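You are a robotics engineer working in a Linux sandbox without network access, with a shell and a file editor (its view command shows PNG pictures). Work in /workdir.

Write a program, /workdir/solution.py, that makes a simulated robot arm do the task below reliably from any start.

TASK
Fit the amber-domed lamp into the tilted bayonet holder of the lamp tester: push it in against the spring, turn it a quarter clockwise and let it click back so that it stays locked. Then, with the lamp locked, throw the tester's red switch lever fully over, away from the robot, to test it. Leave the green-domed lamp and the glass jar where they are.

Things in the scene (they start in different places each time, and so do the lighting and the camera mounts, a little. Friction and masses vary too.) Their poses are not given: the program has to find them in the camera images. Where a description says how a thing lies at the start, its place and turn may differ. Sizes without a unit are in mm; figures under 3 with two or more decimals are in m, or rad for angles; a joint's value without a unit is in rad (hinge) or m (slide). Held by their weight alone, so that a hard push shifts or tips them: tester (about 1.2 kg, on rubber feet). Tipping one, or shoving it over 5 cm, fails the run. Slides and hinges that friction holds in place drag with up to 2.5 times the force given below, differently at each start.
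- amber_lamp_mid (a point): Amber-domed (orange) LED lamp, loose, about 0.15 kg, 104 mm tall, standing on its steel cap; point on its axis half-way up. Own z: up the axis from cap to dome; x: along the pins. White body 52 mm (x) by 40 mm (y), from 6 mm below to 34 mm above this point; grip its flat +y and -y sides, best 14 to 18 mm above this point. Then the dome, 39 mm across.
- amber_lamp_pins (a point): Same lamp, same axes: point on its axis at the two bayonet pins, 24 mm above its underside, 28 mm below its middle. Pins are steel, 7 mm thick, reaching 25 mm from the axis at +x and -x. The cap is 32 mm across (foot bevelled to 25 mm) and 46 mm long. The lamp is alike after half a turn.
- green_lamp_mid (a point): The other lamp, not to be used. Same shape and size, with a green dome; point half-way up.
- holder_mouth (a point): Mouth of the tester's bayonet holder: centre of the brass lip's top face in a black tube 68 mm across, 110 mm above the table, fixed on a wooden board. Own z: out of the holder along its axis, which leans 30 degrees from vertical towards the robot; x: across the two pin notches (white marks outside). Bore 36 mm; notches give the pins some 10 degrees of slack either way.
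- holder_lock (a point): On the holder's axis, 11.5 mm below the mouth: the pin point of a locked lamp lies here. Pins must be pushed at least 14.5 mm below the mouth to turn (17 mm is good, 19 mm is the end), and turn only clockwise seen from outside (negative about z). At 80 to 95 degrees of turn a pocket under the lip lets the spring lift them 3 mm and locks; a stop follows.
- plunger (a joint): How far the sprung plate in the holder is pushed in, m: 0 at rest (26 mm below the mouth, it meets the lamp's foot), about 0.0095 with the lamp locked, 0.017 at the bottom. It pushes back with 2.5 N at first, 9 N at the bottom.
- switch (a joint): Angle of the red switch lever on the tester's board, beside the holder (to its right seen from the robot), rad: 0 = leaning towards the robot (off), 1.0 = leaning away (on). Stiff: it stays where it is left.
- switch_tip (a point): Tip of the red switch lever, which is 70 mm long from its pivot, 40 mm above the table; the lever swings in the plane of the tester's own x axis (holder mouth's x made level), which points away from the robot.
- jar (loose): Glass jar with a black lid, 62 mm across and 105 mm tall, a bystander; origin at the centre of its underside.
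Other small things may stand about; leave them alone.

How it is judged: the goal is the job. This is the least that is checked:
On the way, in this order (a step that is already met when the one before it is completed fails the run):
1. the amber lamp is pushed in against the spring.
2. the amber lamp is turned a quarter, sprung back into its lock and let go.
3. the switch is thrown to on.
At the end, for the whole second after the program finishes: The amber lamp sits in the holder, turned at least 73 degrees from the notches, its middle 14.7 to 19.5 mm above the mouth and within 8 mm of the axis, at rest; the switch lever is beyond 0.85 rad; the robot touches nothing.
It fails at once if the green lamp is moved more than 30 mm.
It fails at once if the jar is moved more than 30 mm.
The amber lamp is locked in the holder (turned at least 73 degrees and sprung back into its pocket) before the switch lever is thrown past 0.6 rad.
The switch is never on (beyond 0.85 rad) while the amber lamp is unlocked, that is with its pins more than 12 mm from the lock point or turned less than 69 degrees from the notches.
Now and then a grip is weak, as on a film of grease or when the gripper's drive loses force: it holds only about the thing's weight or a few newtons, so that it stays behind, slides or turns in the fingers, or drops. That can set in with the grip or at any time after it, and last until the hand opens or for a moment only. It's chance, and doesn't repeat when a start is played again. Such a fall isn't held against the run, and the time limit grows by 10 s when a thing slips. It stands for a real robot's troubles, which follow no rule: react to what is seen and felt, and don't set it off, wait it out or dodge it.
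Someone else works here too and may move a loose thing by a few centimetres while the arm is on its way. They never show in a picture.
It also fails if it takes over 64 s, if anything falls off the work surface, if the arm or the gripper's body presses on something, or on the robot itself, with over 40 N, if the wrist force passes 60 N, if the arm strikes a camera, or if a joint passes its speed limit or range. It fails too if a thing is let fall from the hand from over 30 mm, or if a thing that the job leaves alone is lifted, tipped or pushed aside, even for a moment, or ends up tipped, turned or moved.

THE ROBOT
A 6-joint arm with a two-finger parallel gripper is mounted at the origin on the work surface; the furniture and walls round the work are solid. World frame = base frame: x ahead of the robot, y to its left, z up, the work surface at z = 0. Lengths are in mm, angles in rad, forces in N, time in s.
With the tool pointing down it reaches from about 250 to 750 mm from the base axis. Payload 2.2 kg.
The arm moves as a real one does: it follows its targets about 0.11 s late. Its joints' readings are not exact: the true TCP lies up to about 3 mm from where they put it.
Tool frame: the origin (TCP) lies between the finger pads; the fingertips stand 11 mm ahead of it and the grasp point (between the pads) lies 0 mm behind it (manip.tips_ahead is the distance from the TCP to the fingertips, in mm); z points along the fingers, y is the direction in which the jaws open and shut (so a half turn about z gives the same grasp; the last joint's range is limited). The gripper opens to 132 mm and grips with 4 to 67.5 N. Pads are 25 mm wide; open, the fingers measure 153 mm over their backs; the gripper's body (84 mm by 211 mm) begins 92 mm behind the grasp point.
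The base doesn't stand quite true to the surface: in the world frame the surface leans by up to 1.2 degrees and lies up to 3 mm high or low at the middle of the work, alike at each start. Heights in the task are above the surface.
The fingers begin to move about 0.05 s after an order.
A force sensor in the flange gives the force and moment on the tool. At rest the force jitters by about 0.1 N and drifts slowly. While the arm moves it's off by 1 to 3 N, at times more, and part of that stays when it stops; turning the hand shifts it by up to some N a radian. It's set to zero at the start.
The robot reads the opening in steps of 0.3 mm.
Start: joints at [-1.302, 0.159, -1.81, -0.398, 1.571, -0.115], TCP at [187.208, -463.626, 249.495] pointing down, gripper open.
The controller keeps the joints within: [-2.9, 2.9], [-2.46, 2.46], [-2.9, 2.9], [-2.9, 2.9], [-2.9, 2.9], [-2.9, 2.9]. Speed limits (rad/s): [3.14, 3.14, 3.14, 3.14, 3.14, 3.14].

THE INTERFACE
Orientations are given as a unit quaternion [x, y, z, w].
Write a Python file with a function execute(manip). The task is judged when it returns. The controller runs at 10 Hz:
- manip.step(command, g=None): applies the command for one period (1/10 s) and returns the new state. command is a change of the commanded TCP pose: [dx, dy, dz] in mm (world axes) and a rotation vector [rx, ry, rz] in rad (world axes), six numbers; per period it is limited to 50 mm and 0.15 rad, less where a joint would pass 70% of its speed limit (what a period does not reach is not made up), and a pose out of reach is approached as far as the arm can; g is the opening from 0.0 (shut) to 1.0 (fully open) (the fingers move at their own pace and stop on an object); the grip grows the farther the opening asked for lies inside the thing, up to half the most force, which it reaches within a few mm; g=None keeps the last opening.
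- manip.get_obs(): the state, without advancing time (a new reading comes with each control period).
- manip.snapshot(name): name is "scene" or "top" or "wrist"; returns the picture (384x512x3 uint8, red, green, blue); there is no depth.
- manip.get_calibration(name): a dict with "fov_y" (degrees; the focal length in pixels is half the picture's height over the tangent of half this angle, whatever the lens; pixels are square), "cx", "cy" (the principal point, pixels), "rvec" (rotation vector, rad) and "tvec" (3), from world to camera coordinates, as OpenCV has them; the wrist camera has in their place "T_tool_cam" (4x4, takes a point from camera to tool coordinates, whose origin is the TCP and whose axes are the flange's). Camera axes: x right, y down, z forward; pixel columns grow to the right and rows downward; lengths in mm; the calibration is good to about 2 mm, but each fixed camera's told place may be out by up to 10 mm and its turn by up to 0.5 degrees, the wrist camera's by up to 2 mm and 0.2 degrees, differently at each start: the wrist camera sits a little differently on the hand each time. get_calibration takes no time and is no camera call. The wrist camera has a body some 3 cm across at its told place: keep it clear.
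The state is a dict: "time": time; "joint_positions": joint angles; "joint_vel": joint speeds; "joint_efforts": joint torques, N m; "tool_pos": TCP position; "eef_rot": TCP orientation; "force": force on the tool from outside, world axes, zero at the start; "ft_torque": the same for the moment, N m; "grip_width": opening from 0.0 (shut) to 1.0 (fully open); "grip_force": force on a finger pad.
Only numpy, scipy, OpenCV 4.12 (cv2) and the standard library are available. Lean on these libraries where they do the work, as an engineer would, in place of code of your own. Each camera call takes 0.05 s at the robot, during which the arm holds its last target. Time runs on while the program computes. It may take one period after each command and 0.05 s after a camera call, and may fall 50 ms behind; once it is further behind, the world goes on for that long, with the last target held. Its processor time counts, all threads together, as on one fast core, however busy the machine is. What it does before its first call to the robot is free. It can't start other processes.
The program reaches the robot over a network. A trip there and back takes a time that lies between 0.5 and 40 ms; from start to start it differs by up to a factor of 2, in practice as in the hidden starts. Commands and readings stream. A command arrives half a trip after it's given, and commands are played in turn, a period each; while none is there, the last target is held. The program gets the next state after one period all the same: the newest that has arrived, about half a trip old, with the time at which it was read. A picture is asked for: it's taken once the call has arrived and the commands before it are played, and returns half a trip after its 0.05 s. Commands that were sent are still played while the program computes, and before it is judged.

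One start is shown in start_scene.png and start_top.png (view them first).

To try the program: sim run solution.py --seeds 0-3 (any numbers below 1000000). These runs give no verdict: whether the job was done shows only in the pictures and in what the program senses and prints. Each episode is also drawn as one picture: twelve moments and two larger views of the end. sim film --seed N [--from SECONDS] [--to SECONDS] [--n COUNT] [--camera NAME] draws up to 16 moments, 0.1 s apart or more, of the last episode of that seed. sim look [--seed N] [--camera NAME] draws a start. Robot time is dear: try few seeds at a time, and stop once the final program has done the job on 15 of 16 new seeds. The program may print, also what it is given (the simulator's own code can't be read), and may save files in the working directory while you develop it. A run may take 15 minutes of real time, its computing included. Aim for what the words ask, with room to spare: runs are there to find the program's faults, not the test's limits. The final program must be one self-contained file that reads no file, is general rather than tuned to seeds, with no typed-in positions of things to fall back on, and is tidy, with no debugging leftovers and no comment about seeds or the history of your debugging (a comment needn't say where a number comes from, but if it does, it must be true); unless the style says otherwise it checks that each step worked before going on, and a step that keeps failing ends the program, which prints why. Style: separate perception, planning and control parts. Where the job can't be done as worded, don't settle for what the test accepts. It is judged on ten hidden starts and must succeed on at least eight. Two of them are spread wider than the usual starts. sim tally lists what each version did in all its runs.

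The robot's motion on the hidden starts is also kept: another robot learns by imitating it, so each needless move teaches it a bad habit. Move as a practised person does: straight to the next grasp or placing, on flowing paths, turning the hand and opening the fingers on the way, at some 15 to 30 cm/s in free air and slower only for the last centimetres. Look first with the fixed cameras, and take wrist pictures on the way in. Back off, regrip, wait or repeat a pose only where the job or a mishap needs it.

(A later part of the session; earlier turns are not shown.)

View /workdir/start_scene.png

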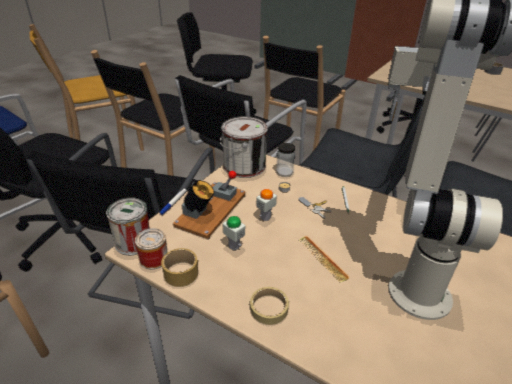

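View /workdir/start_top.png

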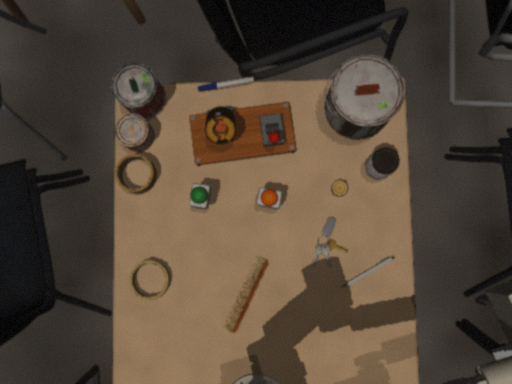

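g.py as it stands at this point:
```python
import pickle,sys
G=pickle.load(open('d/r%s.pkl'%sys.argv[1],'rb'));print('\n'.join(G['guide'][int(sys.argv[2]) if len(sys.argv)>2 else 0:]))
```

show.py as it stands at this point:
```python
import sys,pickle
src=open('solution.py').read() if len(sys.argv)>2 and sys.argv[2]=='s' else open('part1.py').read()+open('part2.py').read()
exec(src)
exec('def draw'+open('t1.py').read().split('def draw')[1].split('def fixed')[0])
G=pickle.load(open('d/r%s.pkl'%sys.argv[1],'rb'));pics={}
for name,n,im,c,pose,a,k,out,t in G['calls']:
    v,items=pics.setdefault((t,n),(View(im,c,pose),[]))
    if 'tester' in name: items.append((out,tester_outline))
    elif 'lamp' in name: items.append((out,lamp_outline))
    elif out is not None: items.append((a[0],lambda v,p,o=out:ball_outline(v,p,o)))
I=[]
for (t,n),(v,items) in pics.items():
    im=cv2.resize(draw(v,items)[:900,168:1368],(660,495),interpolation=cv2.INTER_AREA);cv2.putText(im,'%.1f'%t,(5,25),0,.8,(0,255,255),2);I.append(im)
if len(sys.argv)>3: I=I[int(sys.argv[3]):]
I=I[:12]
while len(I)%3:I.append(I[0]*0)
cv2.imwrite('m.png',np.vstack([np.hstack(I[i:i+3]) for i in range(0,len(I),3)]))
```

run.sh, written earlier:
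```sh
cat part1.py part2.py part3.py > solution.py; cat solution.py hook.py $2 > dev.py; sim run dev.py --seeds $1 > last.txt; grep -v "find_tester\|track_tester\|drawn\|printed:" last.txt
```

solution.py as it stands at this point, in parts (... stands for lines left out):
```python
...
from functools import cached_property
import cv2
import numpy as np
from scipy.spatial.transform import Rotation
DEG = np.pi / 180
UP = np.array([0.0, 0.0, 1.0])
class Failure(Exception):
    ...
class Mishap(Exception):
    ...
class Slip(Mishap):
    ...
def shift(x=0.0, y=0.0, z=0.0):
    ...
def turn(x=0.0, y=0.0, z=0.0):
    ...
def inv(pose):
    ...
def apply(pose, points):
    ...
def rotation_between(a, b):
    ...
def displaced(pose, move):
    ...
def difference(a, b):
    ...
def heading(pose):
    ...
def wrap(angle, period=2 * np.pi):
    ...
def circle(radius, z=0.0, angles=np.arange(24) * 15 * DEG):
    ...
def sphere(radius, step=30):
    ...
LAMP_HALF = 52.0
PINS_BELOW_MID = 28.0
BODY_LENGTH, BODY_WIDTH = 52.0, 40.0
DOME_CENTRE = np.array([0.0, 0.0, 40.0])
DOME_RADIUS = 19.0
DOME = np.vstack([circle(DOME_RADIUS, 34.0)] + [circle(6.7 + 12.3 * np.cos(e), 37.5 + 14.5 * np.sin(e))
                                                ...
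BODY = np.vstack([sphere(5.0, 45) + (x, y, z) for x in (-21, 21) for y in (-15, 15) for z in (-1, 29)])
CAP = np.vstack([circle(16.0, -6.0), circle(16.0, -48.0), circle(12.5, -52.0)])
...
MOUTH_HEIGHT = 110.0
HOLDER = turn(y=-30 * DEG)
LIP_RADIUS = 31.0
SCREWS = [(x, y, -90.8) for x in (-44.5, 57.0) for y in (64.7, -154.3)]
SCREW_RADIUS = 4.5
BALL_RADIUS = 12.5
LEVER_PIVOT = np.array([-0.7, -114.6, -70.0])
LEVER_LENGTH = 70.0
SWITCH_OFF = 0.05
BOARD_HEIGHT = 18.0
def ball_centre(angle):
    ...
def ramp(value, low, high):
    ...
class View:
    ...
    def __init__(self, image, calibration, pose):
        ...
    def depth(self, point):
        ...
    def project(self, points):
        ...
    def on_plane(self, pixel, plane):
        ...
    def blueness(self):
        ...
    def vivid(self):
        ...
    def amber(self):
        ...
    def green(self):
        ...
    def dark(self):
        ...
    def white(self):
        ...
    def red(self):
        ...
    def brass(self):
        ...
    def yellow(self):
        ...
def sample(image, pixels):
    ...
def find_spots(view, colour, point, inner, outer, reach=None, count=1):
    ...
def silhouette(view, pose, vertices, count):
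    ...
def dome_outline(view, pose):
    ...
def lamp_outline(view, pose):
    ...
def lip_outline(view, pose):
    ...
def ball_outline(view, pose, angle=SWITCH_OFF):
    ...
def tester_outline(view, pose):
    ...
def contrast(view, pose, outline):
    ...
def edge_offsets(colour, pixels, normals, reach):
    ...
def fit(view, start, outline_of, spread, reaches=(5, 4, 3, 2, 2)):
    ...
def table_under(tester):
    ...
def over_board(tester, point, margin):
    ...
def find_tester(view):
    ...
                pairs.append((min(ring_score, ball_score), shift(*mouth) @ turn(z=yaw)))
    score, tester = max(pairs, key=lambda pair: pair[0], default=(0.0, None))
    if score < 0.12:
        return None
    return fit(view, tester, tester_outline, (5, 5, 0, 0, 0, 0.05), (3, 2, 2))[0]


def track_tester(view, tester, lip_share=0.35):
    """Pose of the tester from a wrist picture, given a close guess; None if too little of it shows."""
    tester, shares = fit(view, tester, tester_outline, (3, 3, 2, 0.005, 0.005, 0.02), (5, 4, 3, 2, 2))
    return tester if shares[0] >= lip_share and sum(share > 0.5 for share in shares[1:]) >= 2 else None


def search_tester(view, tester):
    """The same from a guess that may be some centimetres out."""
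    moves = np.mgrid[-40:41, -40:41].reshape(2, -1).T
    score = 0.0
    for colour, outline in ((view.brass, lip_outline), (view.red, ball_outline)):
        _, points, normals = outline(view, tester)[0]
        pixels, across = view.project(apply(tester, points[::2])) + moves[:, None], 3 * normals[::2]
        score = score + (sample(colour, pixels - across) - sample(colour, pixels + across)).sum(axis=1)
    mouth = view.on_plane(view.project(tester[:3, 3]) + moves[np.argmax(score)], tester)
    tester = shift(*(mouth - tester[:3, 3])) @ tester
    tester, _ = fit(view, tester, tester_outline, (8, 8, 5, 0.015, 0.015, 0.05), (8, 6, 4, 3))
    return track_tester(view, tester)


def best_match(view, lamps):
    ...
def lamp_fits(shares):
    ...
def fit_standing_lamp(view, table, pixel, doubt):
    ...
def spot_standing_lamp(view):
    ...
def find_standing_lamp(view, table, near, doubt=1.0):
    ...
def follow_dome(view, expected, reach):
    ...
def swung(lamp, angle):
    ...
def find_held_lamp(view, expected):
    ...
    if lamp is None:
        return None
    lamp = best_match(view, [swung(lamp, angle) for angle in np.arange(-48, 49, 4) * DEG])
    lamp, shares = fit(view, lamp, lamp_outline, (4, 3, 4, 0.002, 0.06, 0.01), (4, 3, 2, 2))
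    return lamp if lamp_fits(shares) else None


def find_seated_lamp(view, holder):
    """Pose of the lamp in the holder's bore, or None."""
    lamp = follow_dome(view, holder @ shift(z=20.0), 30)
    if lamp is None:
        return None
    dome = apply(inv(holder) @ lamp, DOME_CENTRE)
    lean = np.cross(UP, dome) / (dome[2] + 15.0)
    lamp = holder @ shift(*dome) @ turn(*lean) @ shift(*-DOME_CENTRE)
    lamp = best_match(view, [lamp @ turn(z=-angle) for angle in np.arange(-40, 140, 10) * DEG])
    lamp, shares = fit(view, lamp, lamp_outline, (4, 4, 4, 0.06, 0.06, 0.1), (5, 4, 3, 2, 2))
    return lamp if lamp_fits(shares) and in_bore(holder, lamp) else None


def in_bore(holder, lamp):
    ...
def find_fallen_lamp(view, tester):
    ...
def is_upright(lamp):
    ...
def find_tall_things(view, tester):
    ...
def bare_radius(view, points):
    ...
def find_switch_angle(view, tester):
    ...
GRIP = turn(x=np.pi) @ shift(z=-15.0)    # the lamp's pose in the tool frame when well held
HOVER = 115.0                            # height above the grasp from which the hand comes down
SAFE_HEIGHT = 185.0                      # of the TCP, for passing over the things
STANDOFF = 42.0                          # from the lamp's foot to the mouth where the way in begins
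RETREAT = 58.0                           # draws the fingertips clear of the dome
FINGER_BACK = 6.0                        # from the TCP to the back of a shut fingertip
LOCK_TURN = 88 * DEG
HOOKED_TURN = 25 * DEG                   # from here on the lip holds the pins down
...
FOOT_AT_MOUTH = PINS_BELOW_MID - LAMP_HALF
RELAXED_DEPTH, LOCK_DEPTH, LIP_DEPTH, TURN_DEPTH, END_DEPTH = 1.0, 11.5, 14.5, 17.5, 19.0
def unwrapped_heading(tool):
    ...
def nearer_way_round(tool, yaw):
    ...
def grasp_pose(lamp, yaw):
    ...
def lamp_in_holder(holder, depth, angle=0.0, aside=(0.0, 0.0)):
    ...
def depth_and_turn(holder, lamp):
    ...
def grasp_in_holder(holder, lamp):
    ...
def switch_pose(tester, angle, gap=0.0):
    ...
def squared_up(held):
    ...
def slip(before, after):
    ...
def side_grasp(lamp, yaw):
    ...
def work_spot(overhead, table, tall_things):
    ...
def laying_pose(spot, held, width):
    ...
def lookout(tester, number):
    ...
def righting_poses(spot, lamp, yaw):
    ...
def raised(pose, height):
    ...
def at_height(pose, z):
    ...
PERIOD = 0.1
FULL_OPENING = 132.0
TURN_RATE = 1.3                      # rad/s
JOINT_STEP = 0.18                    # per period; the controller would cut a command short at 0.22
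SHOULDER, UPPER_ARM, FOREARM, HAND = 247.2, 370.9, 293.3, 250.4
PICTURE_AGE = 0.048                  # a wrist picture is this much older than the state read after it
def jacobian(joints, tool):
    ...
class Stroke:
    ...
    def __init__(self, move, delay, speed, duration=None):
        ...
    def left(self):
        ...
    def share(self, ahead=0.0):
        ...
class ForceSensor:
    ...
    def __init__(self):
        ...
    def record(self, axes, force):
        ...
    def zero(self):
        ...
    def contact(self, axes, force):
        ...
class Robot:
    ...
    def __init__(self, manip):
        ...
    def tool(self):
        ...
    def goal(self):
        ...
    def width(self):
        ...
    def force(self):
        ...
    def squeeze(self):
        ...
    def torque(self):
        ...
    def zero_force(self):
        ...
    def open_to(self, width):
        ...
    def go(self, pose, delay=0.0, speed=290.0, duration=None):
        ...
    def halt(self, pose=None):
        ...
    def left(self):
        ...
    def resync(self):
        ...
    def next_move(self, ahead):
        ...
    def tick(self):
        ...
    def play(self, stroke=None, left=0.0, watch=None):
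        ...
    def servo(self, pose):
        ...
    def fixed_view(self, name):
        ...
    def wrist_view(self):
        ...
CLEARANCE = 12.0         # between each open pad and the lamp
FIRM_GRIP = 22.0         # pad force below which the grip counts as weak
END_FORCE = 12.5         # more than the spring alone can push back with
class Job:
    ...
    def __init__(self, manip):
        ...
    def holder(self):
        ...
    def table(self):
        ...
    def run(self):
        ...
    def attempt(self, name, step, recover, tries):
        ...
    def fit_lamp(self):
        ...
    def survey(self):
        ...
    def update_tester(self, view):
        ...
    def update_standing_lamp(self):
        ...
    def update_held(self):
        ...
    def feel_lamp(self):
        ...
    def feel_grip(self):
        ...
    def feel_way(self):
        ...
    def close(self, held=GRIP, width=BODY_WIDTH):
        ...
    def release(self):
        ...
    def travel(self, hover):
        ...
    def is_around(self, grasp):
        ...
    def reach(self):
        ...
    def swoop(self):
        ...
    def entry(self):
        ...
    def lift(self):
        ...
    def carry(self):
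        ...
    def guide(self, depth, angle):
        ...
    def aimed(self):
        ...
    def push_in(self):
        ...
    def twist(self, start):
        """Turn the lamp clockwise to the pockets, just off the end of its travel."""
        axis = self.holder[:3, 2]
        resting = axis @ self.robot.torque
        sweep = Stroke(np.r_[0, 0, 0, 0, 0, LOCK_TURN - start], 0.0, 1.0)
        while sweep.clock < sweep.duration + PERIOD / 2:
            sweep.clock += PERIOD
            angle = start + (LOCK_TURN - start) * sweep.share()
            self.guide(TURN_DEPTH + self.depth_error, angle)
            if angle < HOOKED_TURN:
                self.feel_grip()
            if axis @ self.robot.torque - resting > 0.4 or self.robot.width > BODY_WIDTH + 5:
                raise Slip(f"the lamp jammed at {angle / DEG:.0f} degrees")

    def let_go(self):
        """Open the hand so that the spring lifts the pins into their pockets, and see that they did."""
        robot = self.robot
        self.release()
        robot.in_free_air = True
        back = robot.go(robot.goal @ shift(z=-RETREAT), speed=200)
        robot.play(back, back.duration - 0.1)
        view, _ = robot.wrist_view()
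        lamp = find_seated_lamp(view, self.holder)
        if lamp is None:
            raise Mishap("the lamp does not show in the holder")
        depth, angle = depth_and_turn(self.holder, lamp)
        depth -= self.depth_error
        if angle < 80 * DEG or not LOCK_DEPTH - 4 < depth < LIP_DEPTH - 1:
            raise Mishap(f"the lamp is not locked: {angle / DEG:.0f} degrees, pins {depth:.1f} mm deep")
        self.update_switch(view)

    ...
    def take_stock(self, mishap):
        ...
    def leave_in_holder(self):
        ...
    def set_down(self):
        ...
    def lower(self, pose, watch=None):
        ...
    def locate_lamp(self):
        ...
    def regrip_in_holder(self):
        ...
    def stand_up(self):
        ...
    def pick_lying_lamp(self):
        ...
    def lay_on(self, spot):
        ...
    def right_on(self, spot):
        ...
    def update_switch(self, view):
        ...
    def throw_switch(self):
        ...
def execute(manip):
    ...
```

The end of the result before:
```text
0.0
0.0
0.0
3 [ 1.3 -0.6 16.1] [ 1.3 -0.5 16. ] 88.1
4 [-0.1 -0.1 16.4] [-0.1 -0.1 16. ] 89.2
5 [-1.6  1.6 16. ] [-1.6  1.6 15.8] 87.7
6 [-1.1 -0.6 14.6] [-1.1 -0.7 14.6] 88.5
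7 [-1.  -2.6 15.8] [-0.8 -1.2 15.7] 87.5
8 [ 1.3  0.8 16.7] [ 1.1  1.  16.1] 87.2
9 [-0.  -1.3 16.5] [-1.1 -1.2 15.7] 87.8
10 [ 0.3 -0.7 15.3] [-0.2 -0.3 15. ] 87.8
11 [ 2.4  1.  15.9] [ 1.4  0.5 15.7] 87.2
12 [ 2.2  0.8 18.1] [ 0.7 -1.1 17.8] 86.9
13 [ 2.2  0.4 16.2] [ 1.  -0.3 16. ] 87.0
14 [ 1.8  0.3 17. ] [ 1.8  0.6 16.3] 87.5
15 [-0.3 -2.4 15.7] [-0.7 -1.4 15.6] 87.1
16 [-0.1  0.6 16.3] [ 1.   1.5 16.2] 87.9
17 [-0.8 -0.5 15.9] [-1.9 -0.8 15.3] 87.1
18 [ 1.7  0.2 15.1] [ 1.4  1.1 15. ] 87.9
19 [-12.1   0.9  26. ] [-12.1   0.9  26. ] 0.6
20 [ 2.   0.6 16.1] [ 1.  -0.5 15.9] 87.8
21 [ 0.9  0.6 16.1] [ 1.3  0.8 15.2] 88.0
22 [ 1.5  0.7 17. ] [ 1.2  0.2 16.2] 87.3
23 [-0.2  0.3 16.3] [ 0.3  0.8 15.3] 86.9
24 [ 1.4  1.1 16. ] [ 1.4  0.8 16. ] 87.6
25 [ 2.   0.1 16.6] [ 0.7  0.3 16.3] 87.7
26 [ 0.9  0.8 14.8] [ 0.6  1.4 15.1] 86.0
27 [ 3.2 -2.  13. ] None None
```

```bash
cd /workdir; python3 g.py 27 -27; python3 show.py 27 s 5; python3 - <<'E'
exec(open('solution.py').read());import pickle
G=pickle.load(open('d/r27.pkl','rb'))
for x in G['calls']:
    if x[0]=='track_tester':print(x[8],None if x[7] is None else x[7][:3,3].round(1))
name,n,im,c,pose,a,k,out,t=[x for x in G['calls'] if x[0]=='find_seated_lamp'][-1];v=View(im,c,pose);T,sh=fit(v,a[0]@inv(HOLDER),tester_outline,(3,3,2,.005,.005,.02),(8,5,4,3,2,2));print(sh,T[:3,3],(inv(T@HOLDER)@out)[:3,3])
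E
```

View /workdir/m.png

```text
t 7.7 cmd -6.5 0 is -13.4 xy [ 0.5 -0.1] aside [0. 0.] F [-0.8 -0.   0.4] tz 0.10 w 40.1 gf 11.3
t 7.8 cmd -2.0 0 is -8.9 xy [0.5 0.2] aside [0. 0.] F [-0.7  1.1  0.5] tz 0.09 w 40.1 gf 11.1
t 10.9 cmd 6.0 0 is 2.9 xy [-3.3  1.8] aside [0. 0.] F [ 1.7 -2.7  1.1] tz 0.30 w 39.8 gf 33.5
t 11.0 cmd 10.5 0 is 3.5 xy [-2.2  2. ] aside [0. 0.] F [-1.7  0.   2.4] tz 0.17 w 39.8 gf 33.5
t 11.1 cmd 15.0 0 is 7.2 xy [-2.1  1.8] aside [0. 0.] F [-0.6  0.7  3.6] tz 0.06 w 39.8 gf 33.5
t 11.2 cmd 17.4 0 is 12.0 xy [-1.3  1. ] aside [0. 0.] F [-2.3  0.8  4.5] tz 0.08 w 39.8 gf 33.5
t 11.3 cmd 18.9 0 is 15.5 xy [-0.7  0.4] aside [0. 0.] F [-2.   0.4  5.6] tz 0.06 w 39.8 gf 33.5
t 11.4 cmd 20.4 0 is 17.5 xy [-0.2  0. ] aside [0. 0.] F [-1.9  1.   6.8] tz 0.05 w 39.8 gf 33.5
t 11.5 cmd 21.9 0 is 19.0 xy [ 0.1 -0.2] aside [0. 0.] F [-1.9  0.1  7.6] tz 0.08 w 39.8 gf 33.5
t 11.6 cmd 23.4 0 is 20.2 xy [ 0.8 -0.2] aside [0. 0.] F [-2.   0.5 15.5] tz 0.07 w 39.8 gf 33.5
t 11.9 cmd 19.7 1 is 21.2 xy [ 1.9 -0.2] aside [0. 0.] F [-1.4 -0.1 16.1] tz 0.12 w 39.8 gf 33.5
t 12.0 cmd 19.7 4 is 21.0 xy [ 2.  -0.3] aside [0. 0.] F [-2.2 -0.4  9. ] tz 0.15 w 39.8 gf 33.5
t 12.1 cmd 19.7 8 is 21.1 xy [ 2.3 -0.2] aside [-0.1  0. ] F [-4.2 -0.1 10.4] tz 0.22 w 39.8 gf 33.5
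t 12.2 cmd 19.7 15 is 21.2 xy [ 2.4 -0.1] aside [-0.1  0. ] F [-3.1 -0.2  8.8] tz 0.24 w 39.8 gf 33.5
t 12.3 cmd 19.7 22 is 20.6 xy [ 2.4 -0. ] aside [-0.2  0. ] F [-3.3  0.6  7.6] tz 0.25 w 39.8 gf 33.5
t 12.4 cmd 19.7 30 is 19.2 xy [ 3.5 -0.1] aside [-0.3  0. ] F [-4.2  0.1  6.9] tz 0.26 w 39.8 gf 33.5
t 12.5 cmd 19.7 37 is 18.6 xy [ 4.4 -0.3] aside [-0.3  0. ] F [-3.2  0.5  4.5] tz 0.29 w 39.8 gf 33.5
t 12.6 cmd 19.7 45 is 18.6 xy [ 4.3 -0.4] aside [-0.4  0. ] F [-3.6  0.4  6.8] tz 0.35 w 39.8 gf 33.5
t 12.7 cmd 19.7 52 is 18.6 xy [ 4.3 -0.4] aside [-0.5  0. ] F [-4.   0.2  6.2] tz 0.35 w 39.8 gf 33.5
t 12.8 cmd 19.7 60 is 18.6 xy [ 4.3 -0.5] aside [-0.5  0. ] F [-2.8 -0.1  6.1] tz 0.40 w 39.8 gf 33.5
t 12.9 cmd 19.7 67 is 18.7 xy [ 4.2 -0.5] aside [-0.7  0. ] F [-4.3  1.   5.7] tz 0.43 w 39.8 gf 33.5
t 13.0 cmd 19.7 74 is 18.7 xy [ 4.2 -0.6] aside [-0.9  0. ] F [-4.6  0.2  4.6] tz 0.42 w 39.8 gf 33.5
t 13.1 cmd 19.7 81 is 18.7 xy [ 4.2 -0.7] aside [-1.  0.] F [-4.4 -0.1  6.8] tz 0.43 w 39.8 gf 33.5
t 13.2 cmd 19.7 85 is 18.8 xy [ 3.9 -0.9] aside [-1.  0.] F [-2.1  0.3  5.9] tz 0.34 w 39.8 gf 33.5
t 13.3 cmd 19.7 87 is 18.8 xy [ 3.7 -1. ] aside [-1.  0.] F [-2.4 -0.6  6.3] tz 0.31 w 39.8 gf 33.5
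t 13.4 cmd 19.7 88 is 19.0 xy [ 3.5 -1.1] aside [-1.  0.] F [-0.2 -0.6  6.8] tz 0.27 w 39.8 gf 33.5
t 13.5 cmd 19.7 88 is 19.0 xy [ 3.5 -1.2] aside [-1.  0.] F [-1.4 -0.3  5.9] tz 0.30 w 39.8 gf 33.5
2.4417 [488.1  70.9 110.5]
3.225 [488.3  72.7 110.2]
6.6917 [488.9  74.5 111. ]
9.1583 [489.1  74.7 111.4]
13.9 None
17.6833 [492.1  72.1 111.7]
[np.float64(0.543859649122807), np.float64(0.3333333333333333), np.float64(0.0), np.float64(0.08333333333333333), np.float64(0.0)] [492.4999494   72.46197486 111.07826116] [ 0.46716527  0.22725958 15.0540217 ]
```

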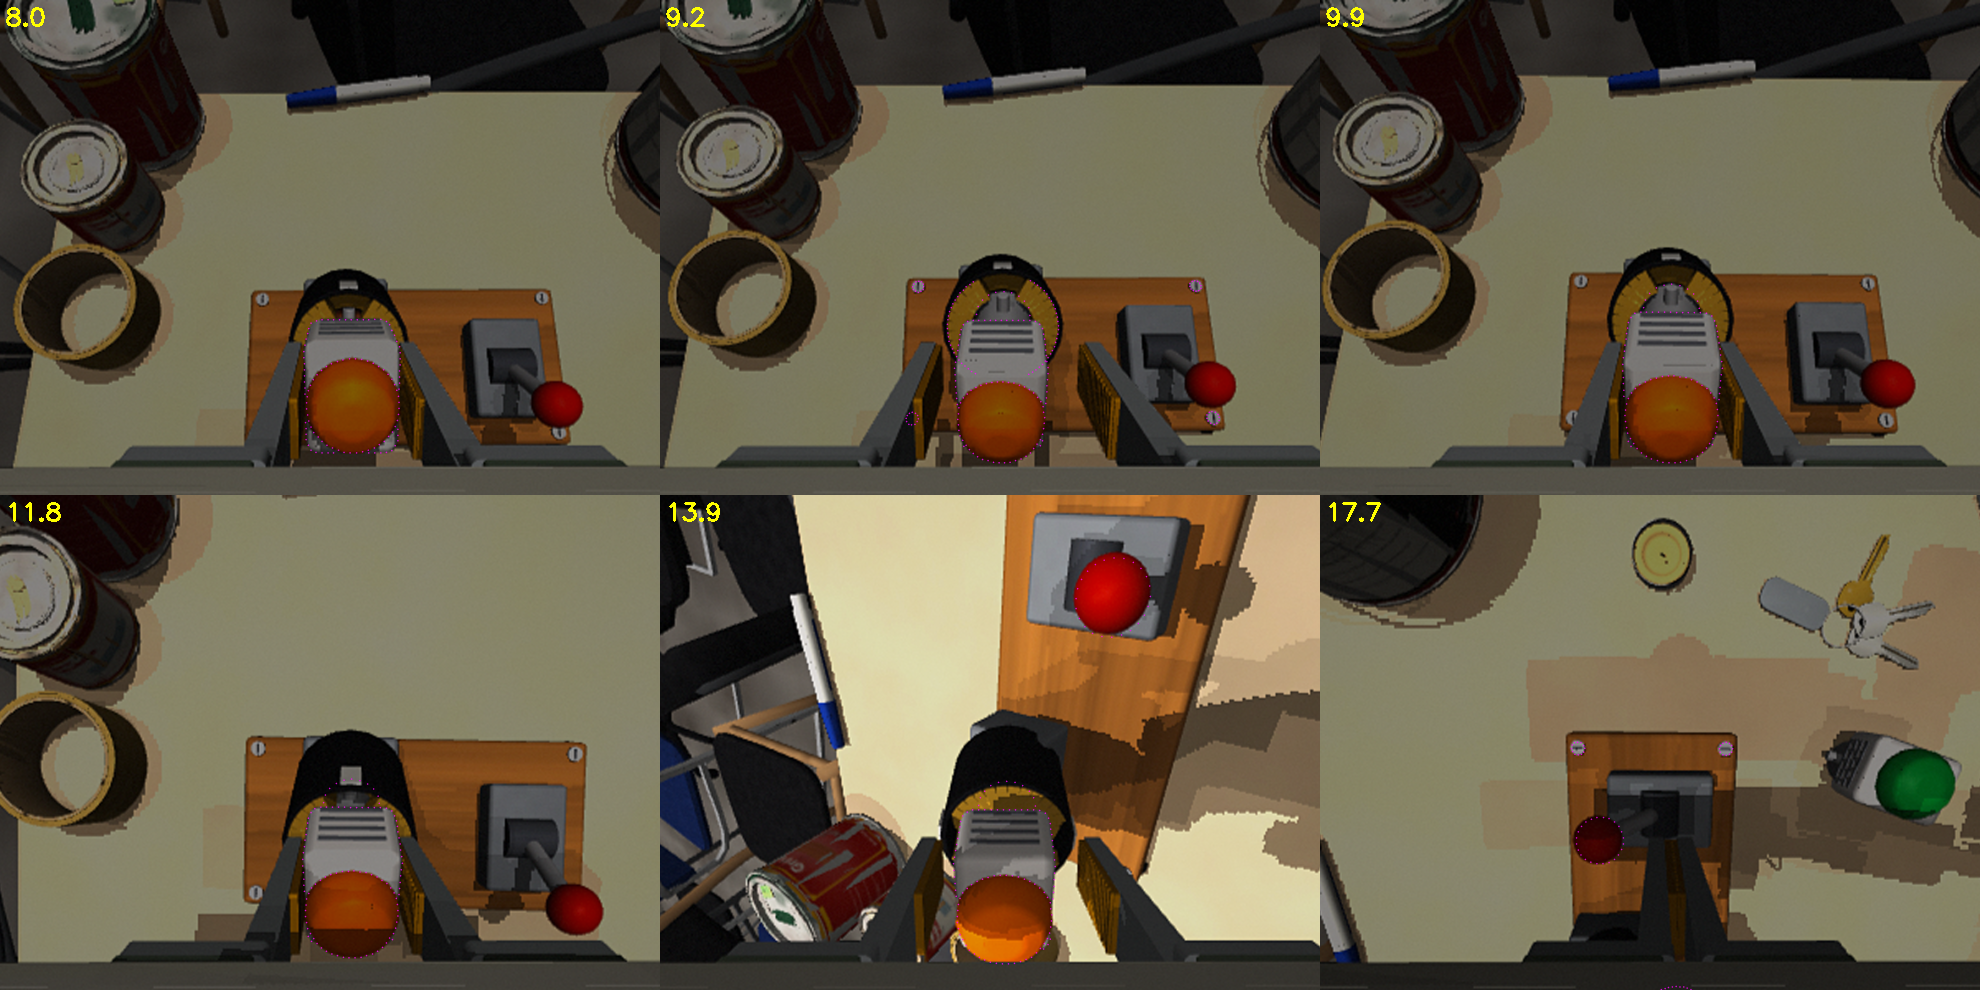

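```bash
cd /workdir; python3 - <<'E'
s=open('part3.py').read()
a="        resting = axis @ self.robot.torque\n"
assert a in s
s=s.replace(a,"        # With the lamp aslant in the hand, sideways forces add to the moment about the axis.\n        jam = axis @ self.robot.torque + 0.4 + 1.2 * slip(GRIP, self.held)[1]\n").replace("axis @ self.robot.torque - resting > 0.4 or","axis @ self.robot.torque > jam or")
open('part3.py','w').write(s)
E
cat part1.py part2.py part3.py > solution.py; sim run solution.py --seeds 100-107 | tee f1.txt
```

```text
seed 100: ran (14.52 s, 0.05 s of it while the program computed)
  peaks (forces smoothed over 0.04 s; joint_speed as a share of its limit): {'wrist_N': 14.52, 'joint_speed': 0.56}
  printed:
    The lamp is locked and the switch is on.
seed 101: ran (17.94 s, 0.05 s of it while the program computed)
  peaks (forces smoothed over 0.04 s; joint_speed as a share of its limit): {'wrist_N': 17.2, 'joint_speed': 0.53}
  printed:
    9.6 s, fitting the lamp: the lamp jammed at 85 degrees
    The lamp is locked and the switch is on.
seed 102: ran (15.67 s, 0.1 s of it while the program computed)
  peaks (forces smoothed over 0.04 s; joint_speed as a share of its limit): {'wrist_N': 19.05, 'joint_speed': 0.55}; upsets: ['amber_lamp was moved 26 mm at 2.2 s']
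  printed:
    The lamp is locked and the switch is on.
seed 103: ran (15.34 s, 0.05 s of it while the program computed)
  peaks (forces smoothed over 0.04 s; joint_speed as a share of its limit): {'wrist_N': 15.74, 'joint_speed': 0.52}; upsets: ['amber_lamp was moved 18 mm at 1.4 s']
  printed:
    The lamp is locked and the switch is on.
seed 104: ran (14.73 s, 0.05 s of it while the program computed)
  peaks (forces smoothed over 0.04 s; joint_speed as a share of its limit): {'wrist_N': 18.65, 'joint_speed': 0.6}
  printed:
    The lamp is locked and the switch is on.
seed 105: ran (15.77 s)
  peaks (forces smoothed over 0.04 s; joint_speed as a share of its limit): {'wrist_N': 19.24, 'joint_speed': 0.59}; upsets: ['amber_lamp was moved 29 mm at 2.5 s']
  printed:
    The lamp is locked and the switch is on.
seed 106: ran (14.69 s, 0.05 s of it while the program computed)
  peaks (forces smoothed over 0.04 s; joint_speed as a share of its limit): {'wrist_N': 18.37, 'joint_speed': 0.56}
  printed:
    The lamp is locked and the switch is on.
seed 107: ran (15.89 s, 0.1 s of it while the program computed)
  peaks (forces smoothed over 0.04 s; joint_speed as a share of its limit): {'wrist_N': 20.72, 'joint_speed': 0.52}
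  printed:
    The lamp is locked and the switch is on.
seed 100 drawn, picture: /workdir/pics/film_41_100.png
seed 101 drawn, picture: /workdir/pics/film_41_101.png
seed 102 drawn, picture: /workdir/pics/film_41_102.png
seed 103 drawn, picture: /workdir/pics/film_41_103.png
seed 104 drawn, picture: /workdir/pics/film_41_104.png
seed 105 drawn, picture: /workdir/pics/film_41_105.png
seed 106 drawn, picture: /workdir/pics/film_41_106.png
seed 107 drawn, picture: /workdir/pics/film_41_107.png
8 run
```

```bash
cd /workdir; python3 -c "
import cv2,numpy as np
I=[cv2.resize(cv2.imread('pics/film_41_%d.png'%s)[675:],(900,338),interpolation=3) for s in range(100,108)]
cv2.imwrite('m.png',np.vstack([np.hstack(I[i:i+2]) for i in range(0,8,2)]))"; bash run.sh 101-101; python3 g.py 28 10; python3 - <<'E'
import pickle,re
for r in range(7,29):
    g=pickle.load(open('d/r%d.pkl'%r,'rb'))['guide'];t=[float(re.search(r'tz (\S+)',l)[1]) for l in g[-18:]];print(r,round(max(t)-t[0],2),round(min(t)-t[0],2),end=' | ')
E
```

View /workdir/m.png

```text
seed 101: ran (17.94 s, 0.05 s of it while the program computed)
  peaks (forces smoothed over 0.04 s; joint_speed as a share of its limit): {'wrist_N': 17.2, 'joint_speed': 0.53}
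    1.9 find_standing_lamp [ 4.252e+02 -4.000e-01  5.170e+01] [66.3  0.   0. ] (11 ms)
    2.6 find_standing_lamp [426.   -1.9  53.3] [66.3  1.  -0.5] (11 ms)
    3.9 find_held_lamp [ 0.6 -0.1 -1.8] [0.2 0.4 0. ] (19 ms)
    6.0 find_held_lamp [ 0.5 -0.1 -1.7] [0.2 0.5 0. ] (19 ms)
    8.2 find_held_lamp [ 0.5 -0.1 -1.7] [0.3 0.6 0. ] (23 ms)
    9.6 s, fitting the lamp: the lamp jammed at 85 degrees
    9.8 find_held_lamp [ 0.5 -0.1 -1.8] [0.2 0.6 0. ] (18 ms)
    10.4 find_seated_lamp [-0.7 -1.2 15.7] [-79.2  -0.2  -0.3] (15 ms)
    11.0 find_held_lamp [-0.5 -0.1 -2.6] [-0.  -0.4 -0. ] (19 ms)
    12.1 find_held_lamp [-0.5 -0.1 -2.6] [-0.  -0.4 -0. ] (23 ms)
    depth_error 2.0 t 12.5 cmd 19.5 88 is 20.4 xy [ 2.6 -0.3] aside [0. 0.] F [-0.7 -0.3  7.2] tz 0.05 w 39.8 gf 33.7
    12.9 find_seated_lamp [ 1.3  0.3 15.8] [-86.8  -0.2   0.1] (19 ms)
    12.9 find_switch_angle 0.060000000000000026 (19 ms)
    16.6 find_switch_angle 1.0000000000000002 (15 ms)
    The lamp is locked and the switch is on.
    log r28
1 run
t 7.6 cmd 17.8 0 is 13.1 xy [ 1.2 -0.5] aside [0. 0.] F [-1.5 -0.2  7.3] tz -0.33 w 39.8 gf 33.7
t 7.7 cmd 19.3 0 is 16.0 xy [ 1.2 -0.5] aside [0. 0.] F [-1.  -0.   8.1] tz -0.31 w 39.8 gf 33.7
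t 7.8 cmd 20.8 0 is 17.6 xy [ 1.2 -0.5] aside [0. 0.] F [-0.5 -0.2  9. ] tz -0.31 w 39.8 gf 33.7
t 7.9 cmd 22.3 0 is 19.1 xy [ 1.2 -0.5] aside [0. 0.] F [-0.6 -0.6  9.7] tz -0.30 w 39.8 gf 33.7
t 8.0 cmd 23.8 0 is 19.8 xy [ 2.1 -0.4] aside [0. 0.] F [-2.  -0.1 17.7] tz -0.32 w 39.8 gf 33.7
t 8.3 cmd 19.0 1 is 20.3 xy [ 3.1 -0.4] aside [0. 0.] F [-1.5 -1.2 11.6] tz -0.34 w 39.8 gf 33.7
t 8.4 cmd 19.0 4 is 20.2 xy [ 3.3 -0.4] aside [0. 0.] F [ 0.3 -0.1  7.8] tz -0.30 w 39.8 gf 33.7
t 8.5 cmd 19.0 8 is 20.0 xy [ 3.4 -0.4] aside [0. 0.] F [-0.7 -0.8  8.6] tz -0.29 w 39.8 gf 33.7
t 8.6 cmd 19.0 15 is 19.9 xy [ 3.5 -0.4] aside [0. 0.] F [-0.7 -0.   9.7] tz -0.25 w 39.8 gf 33.7
t 8.7 cmd 19.0 22 is 19.8 xy [ 3.6 -0.6] aside [0. 0.] F [-0.5 -0.1  8.3] tz -0.27 w 39.8 gf 33.7
t 8.8 cmd 19.0 30 is 19.9 xy [ 3.4 -1. ] aside [0. 0.] F [-0.9  1.   9.7] tz -0.18 w 39.8 gf 33.7
t 8.9 cmd 19.0 37 is 20.0 xy [ 3.  -1.3] aside [0. 0.] F [-1.9  2.8  9.3] tz -0.14 w 39.8 gf 33.7
t 9.0 cmd 19.0 45 is 20.1 xy [ 2.7 -1.5] aside [0.  0.1] F [-0.6  3.5  9.2] tz -0.10 w 39.8 gf 33.7
t 9.1 cmd 19.0 52 is 20.1 xy [ 2.3 -1.5] aside [0.  0.2] F [1.4 4.5 9.4] tz -0.06 w 39.8 gf 33.7
t 9.2 cmd 19.0 60 is 20.0 xy [ 2.  -1.5] aside [0.  0.5] F [2.4 5.3 9. ] tz -0.02 w 39.8 gf 33.7
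t 9.3 cmd 19.0 67 is 19.9 xy [ 1.7 -1.4] aside [0.  0.8] F [1.8 5.3 9.9] tz -0.02 w 39.8 gf 33.7
t 9.4 cmd 19.0 74 is 19.9 xy [ 1.7 -1.3] aside [0.  1.1] F [1.9 5.1 8.2] tz 0.05 w 39.8 gf 33.7
t 9.5 cmd 19.0 81 is 19.9 xy [ 1.8 -1.2] aside [0.  1.2] F [1.3 4.1 9.2] tz 0.04 w 39.8 gf 33.7
t 9.6 cmd 19.0 85 is 19.9 xy [ 1.8 -1.1] aside [0.  1.3] F [2.7 4.4 9.8] tz 0.07 w 39.8 gf 33.7
t 11.4 cmd 16.3 79 is 14.1 xy [-1.1 -0.7] aside [0. 0.] F [-1.3 -0.3  6.5] tz 0.05 w 39.8 gf 33.7
t 11.5 cmd 17.9 79 is 14.1 xy [-0.3 -0.5] aside [0. 0.] F [-1.5 -0.1  6.5] tz 0.06 w 39.8 gf 33.7
t 11.6 cmd 19.4 79 is 15.4 xy [ 0.6 -0.4] aside [0. 0.] F [-2.6 -0.3  6.8] tz 0.04 w 39.8 gf 33.7
t 11.7 cmd 20.9 79 is 17.2 xy [ 0.8 -0.3] aside [0. 0.] F [-2.1 -1.1  7.9] tz 0.02 w 39.8 gf 33.7
t 11.8 cmd 22.4 79 is 19.1 xy [ 0.8 -0.3] aside [0. 0.] F [-2.   0.3  8.4] tz 0.03 w 39.8 gf 33.7
t 11.9 cmd 23.9 79 is 20.4 xy [ 1.1 -0.3] aside [0. 0.] F [-2.3  0.5 15.2] tz 0.04 w 39.8 gf 33.7
t 12.2 cmd 19.5 81 is 21.0 xy [ 2.1 -0.3] aside [0. 0.] F [-2.8 -0.3 14.7] tz 0.02 w 39.8 gf 33.7
t 12.3 cmd 19.5 85 is 20.7 xy [ 2.3 -0.3] aside [0. 0.] F [-0.3 -0.6  7.2] tz 0.10 w 39.8 gf 33.7
t 12.4 cmd 19.5 88 is 20.4 xy [ 2.6 -0.3] aside [0. 0.] F [-0.8  0.7  7.6] tz 0.09 w 39.8 gf 33.7
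t 12.5 cmd 19.5 88 is 20.4 xy [ 2.6 -0.3] aside [0. 0.] F [-0.7 -0.3  7.2] tz 0.05 w 39.8 gf 33.7
7 0.03 -0.25 | 8 0.02 -0.03 | 9 0.16 -0.01 | 10 0.03 -0.07 | 11 0.01 -0.19 | 12 0.03 -0.05 | 13 0.2 0.0 | 14 0.1 0.0 | 15 0.17 0.0 | 16 0.09 -0.03 | 17 0.07 0.0 | 18 0.06 0.0 | 19 0.0 -0.06 | 20 0.05 -0.05 | 21 0.07 -0.01 | 22 0.04 -0.35 | 23 0.05 -0.05 | 24 0.18 -0.01 | 25 0.15 -0.03 | 26 0.04 -0.02 | 27 0.36 0.0 | 28 0.24 0.0 |
```

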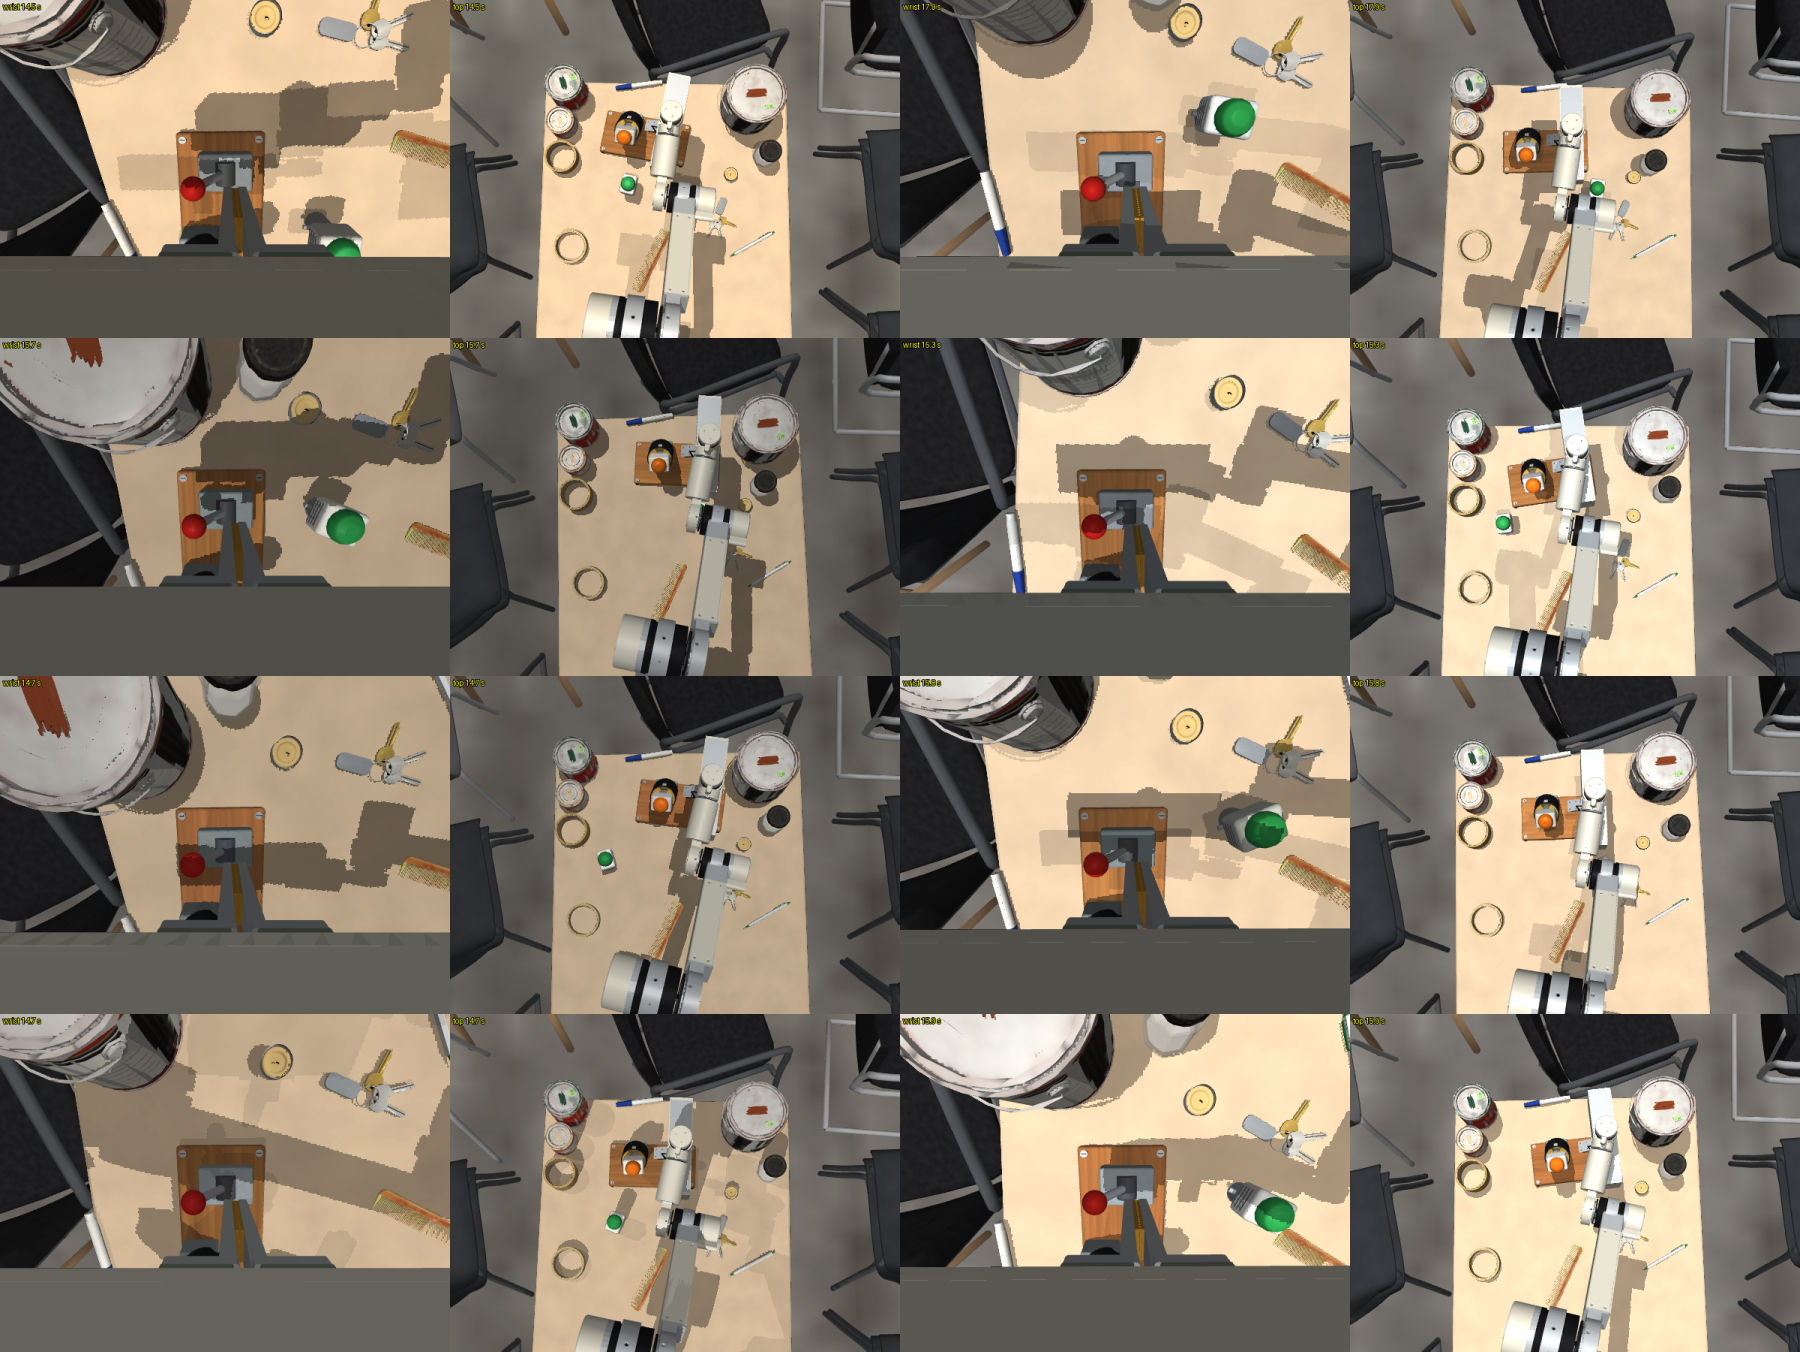

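```bash
cd /workdir; python3 - <<'E'
s=open('part3.py').read()
def rep(s,a,b):
    assert s.count(a)==1,a;return s.replace(a,b)
s=rep(s,"        # With the lamp aslant in the hand, sideways forces add to the moment about the axis.\n","        # The moment about the axis also grows with the lamp's slant in the hand, and drifts as the hand turns.\n")
s=rep(s,"axis @ self.robot.torque > jam or","axis @ self.robot.torque > jam + 0.35 * (angle - start) or")
open('part3.py','w').write(s)
E
cat part1.py part2.py part3.py > solution.py; sim run solution.py --seeds 200-215 | tee f2.txt | grep -v "drawn\|printed:"; python3 -c "
import cv2,numpy as np,glob
I=[]
for s in range(200,216):
  im=cv2.imread(glob.glob('pics/film_*_%d.png'%s)[0])[675:];I.append(np.hstack([cv2.resize(im[130:340,190:400],(200,200)),cv2.resize(im[60:280,710:1080],(336,200))]))
cv2.imwrite('m.png',np.vstack([np.hstack(I[i:i+4]) for i in range(0,16,4)]))"
```

View /workdir/m.png

```text
seed 200: ran (15.32 s, 0.05 s of it while the program computed)
  peaks (forces smoothed over 0.04 s; joint_speed as a share of its limit): {'wrist_N': 19.74, 'joint_speed': 0.55}
    The lamp is locked and the switch is on.
seed 201: ran (15.31 s)
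  peaks (forces smoothed over 0.04 s; joint_speed as a share of its limit): {'wrist_N': 15.13, 'joint_speed': 0.54}
    The lamp is locked and the switch is on.
seed 202: ran (15.32 s, 0.1 s of it while the program computed)
  peaks (forces smoothed over 0.04 s; joint_speed as a share of its limit): {'wrist_N': 14.15, 'joint_speed': 0.54}
    The lamp is locked and the switch is on.
seed 203: ran (15.87 s)
  peaks (forces smoothed over 0.04 s; joint_speed as a share of its limit): {'wrist_N': 19.47, 'joint_speed': 0.54}; upsets: ['amber_lamp was moved 23 mm at 2.2 s']
    The lamp is locked and the switch is on.
seed 204: ran (15.22 s, 0.1 s of it while the program computed)
  peaks (forces smoothed over 0.04 s; joint_speed as a share of its limit): {'wrist_N': 13.09, 'joint_speed': 0.54}
    The lamp is locked and the switch is on.
seed 205: ran (16.61 s)
  peaks (forces smoothed over 0.04 s; joint_speed as a share of its limit): {'wrist_N': 20.36, 'joint_speed': 0.54}; upsets: ['amber_lamp was moved 21 mm at 1.7 s']
    3.9 s, fitting the lamp: the grip has lost its force
    The lamp is locked and the switch is on.
seed 206: ran (15.32 s)
  peaks (forces smoothed over 0.04 s; joint_speed as a share of its limit): {'wrist_N': 12.81, 'joint_speed': 0.54}; upsets: ['amber_lamp was moved 22 mm at 2.4 s']
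    The lamp is locked and the switch is on.
seed 207: ran (15.5 s)
  peaks (forces smoothed over 0.04 s; joint_speed as a share of its limit): {'wrist_N': 17.17, 'joint_speed': 0.55}; upsets: ['amber_lamp was moved 16 mm at 2.0 s']
    The lamp is locked and the switch is on.
seed 208: ran (15.6 s)
  peaks (forces smoothed over 0.04 s; joint_speed as a share of its limit): {'wrist_N': 16.45, 'joint_speed': 0.55}
    The lamp is locked and the switch is on.
seed 209: ran (15.77 s, 0.05 s of it while the program computed)
  peaks (forces smoothed over 0.04 s; joint_speed as a share of its limit): {'wrist_N': 16.21, 'joint_speed': 0.55}
    The lamp is locked and the switch is on.
seed 210: ran (16.01 s, 0.05 s of it while the program computed)
  peaks (forces smoothed over 0.04 s; joint_speed as a share of its limit): {'wrist_N': 14.94, 'joint_speed': 0.54}; upsets: ['amber_lamp was moved 23 mm at 2.1 s']
    The lamp is locked and the switch is on.
seed 211: ran (15.51 s, 0.05 s of it while the program computed)
  peaks (forces smoothed over 0.04 s; joint_speed as a share of its limit): {'wrist_N': 23.1, 'joint_speed': 0.53}; upsets: ['amber_lamp was moved 22 mm at 1.6 s']
    The lamp is locked and the switch is on.
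seed 212: stopped at 25.42 s: the force at the wrist passed 60 N (25.42 s, 0.21 s of it while the program computed)
  peaks (forces smoothed over 0.04 s; joint_speed as a share of its limit): {'wrist_N': 60.03, 'joint_speed': 0.5}
    8.8 s, fitting the lamp: the lamp jammed at 30 degrees
    11.4 s, fitting the lamp: the lamp does not show between the fingers
    13.1 s, fitting the lamp: the lamp does not show between the fingers
    14.8 s, fitting the lamp: the lamp does not show between the fingers
    16.5 s, fitting the lamp: the lamp does not show between the fingers
    18.1 s, fitting the lamp: the lamp does not show between the fingers
seed 213: ran (15.13 s, 0.1 s of it while the program computed)
  peaks (forces smoothed over 0.04 s; joint_speed as a share of its limit): {'wrist_N': 19.29, 'joint_speed': 0.55}
    The lamp is locked and the switch is on.
seed 214: ran (15.17 s)
  peaks (forces smoothed over 0.04 s; joint_speed as a share of its limit): {'wrist_N': 19.0, 'joint_speed': 0.53}; upsets: ['amber_lamp was moved 24 mm at 2.0 s']
    The lamp is locked and the switch is on.
seed 215: ran (15.66 s)
  peaks (forces smoothed over 0.04 s; joint_speed as a share of its limit): {'wrist_N': 21.42, 'joint_speed': 0.54}; upsets: ['amber_lamp was moved 25 mm at 1.7 s']
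    The lamp is locked and the switch is on.
16 run
```

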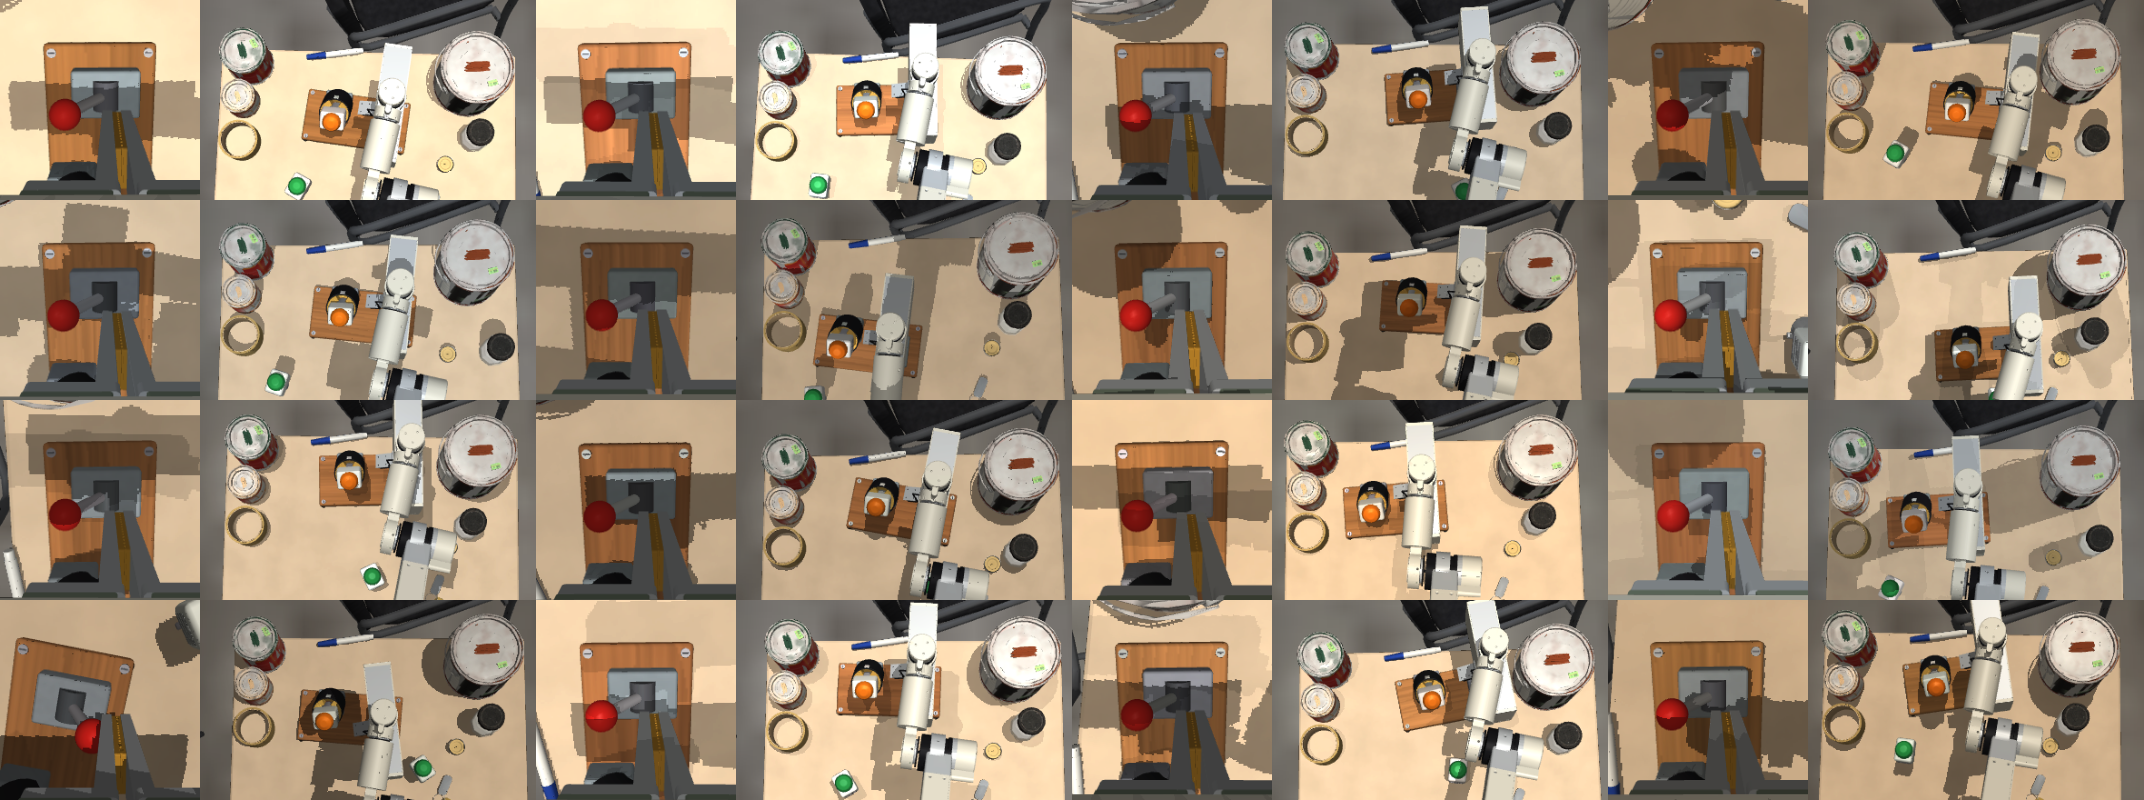

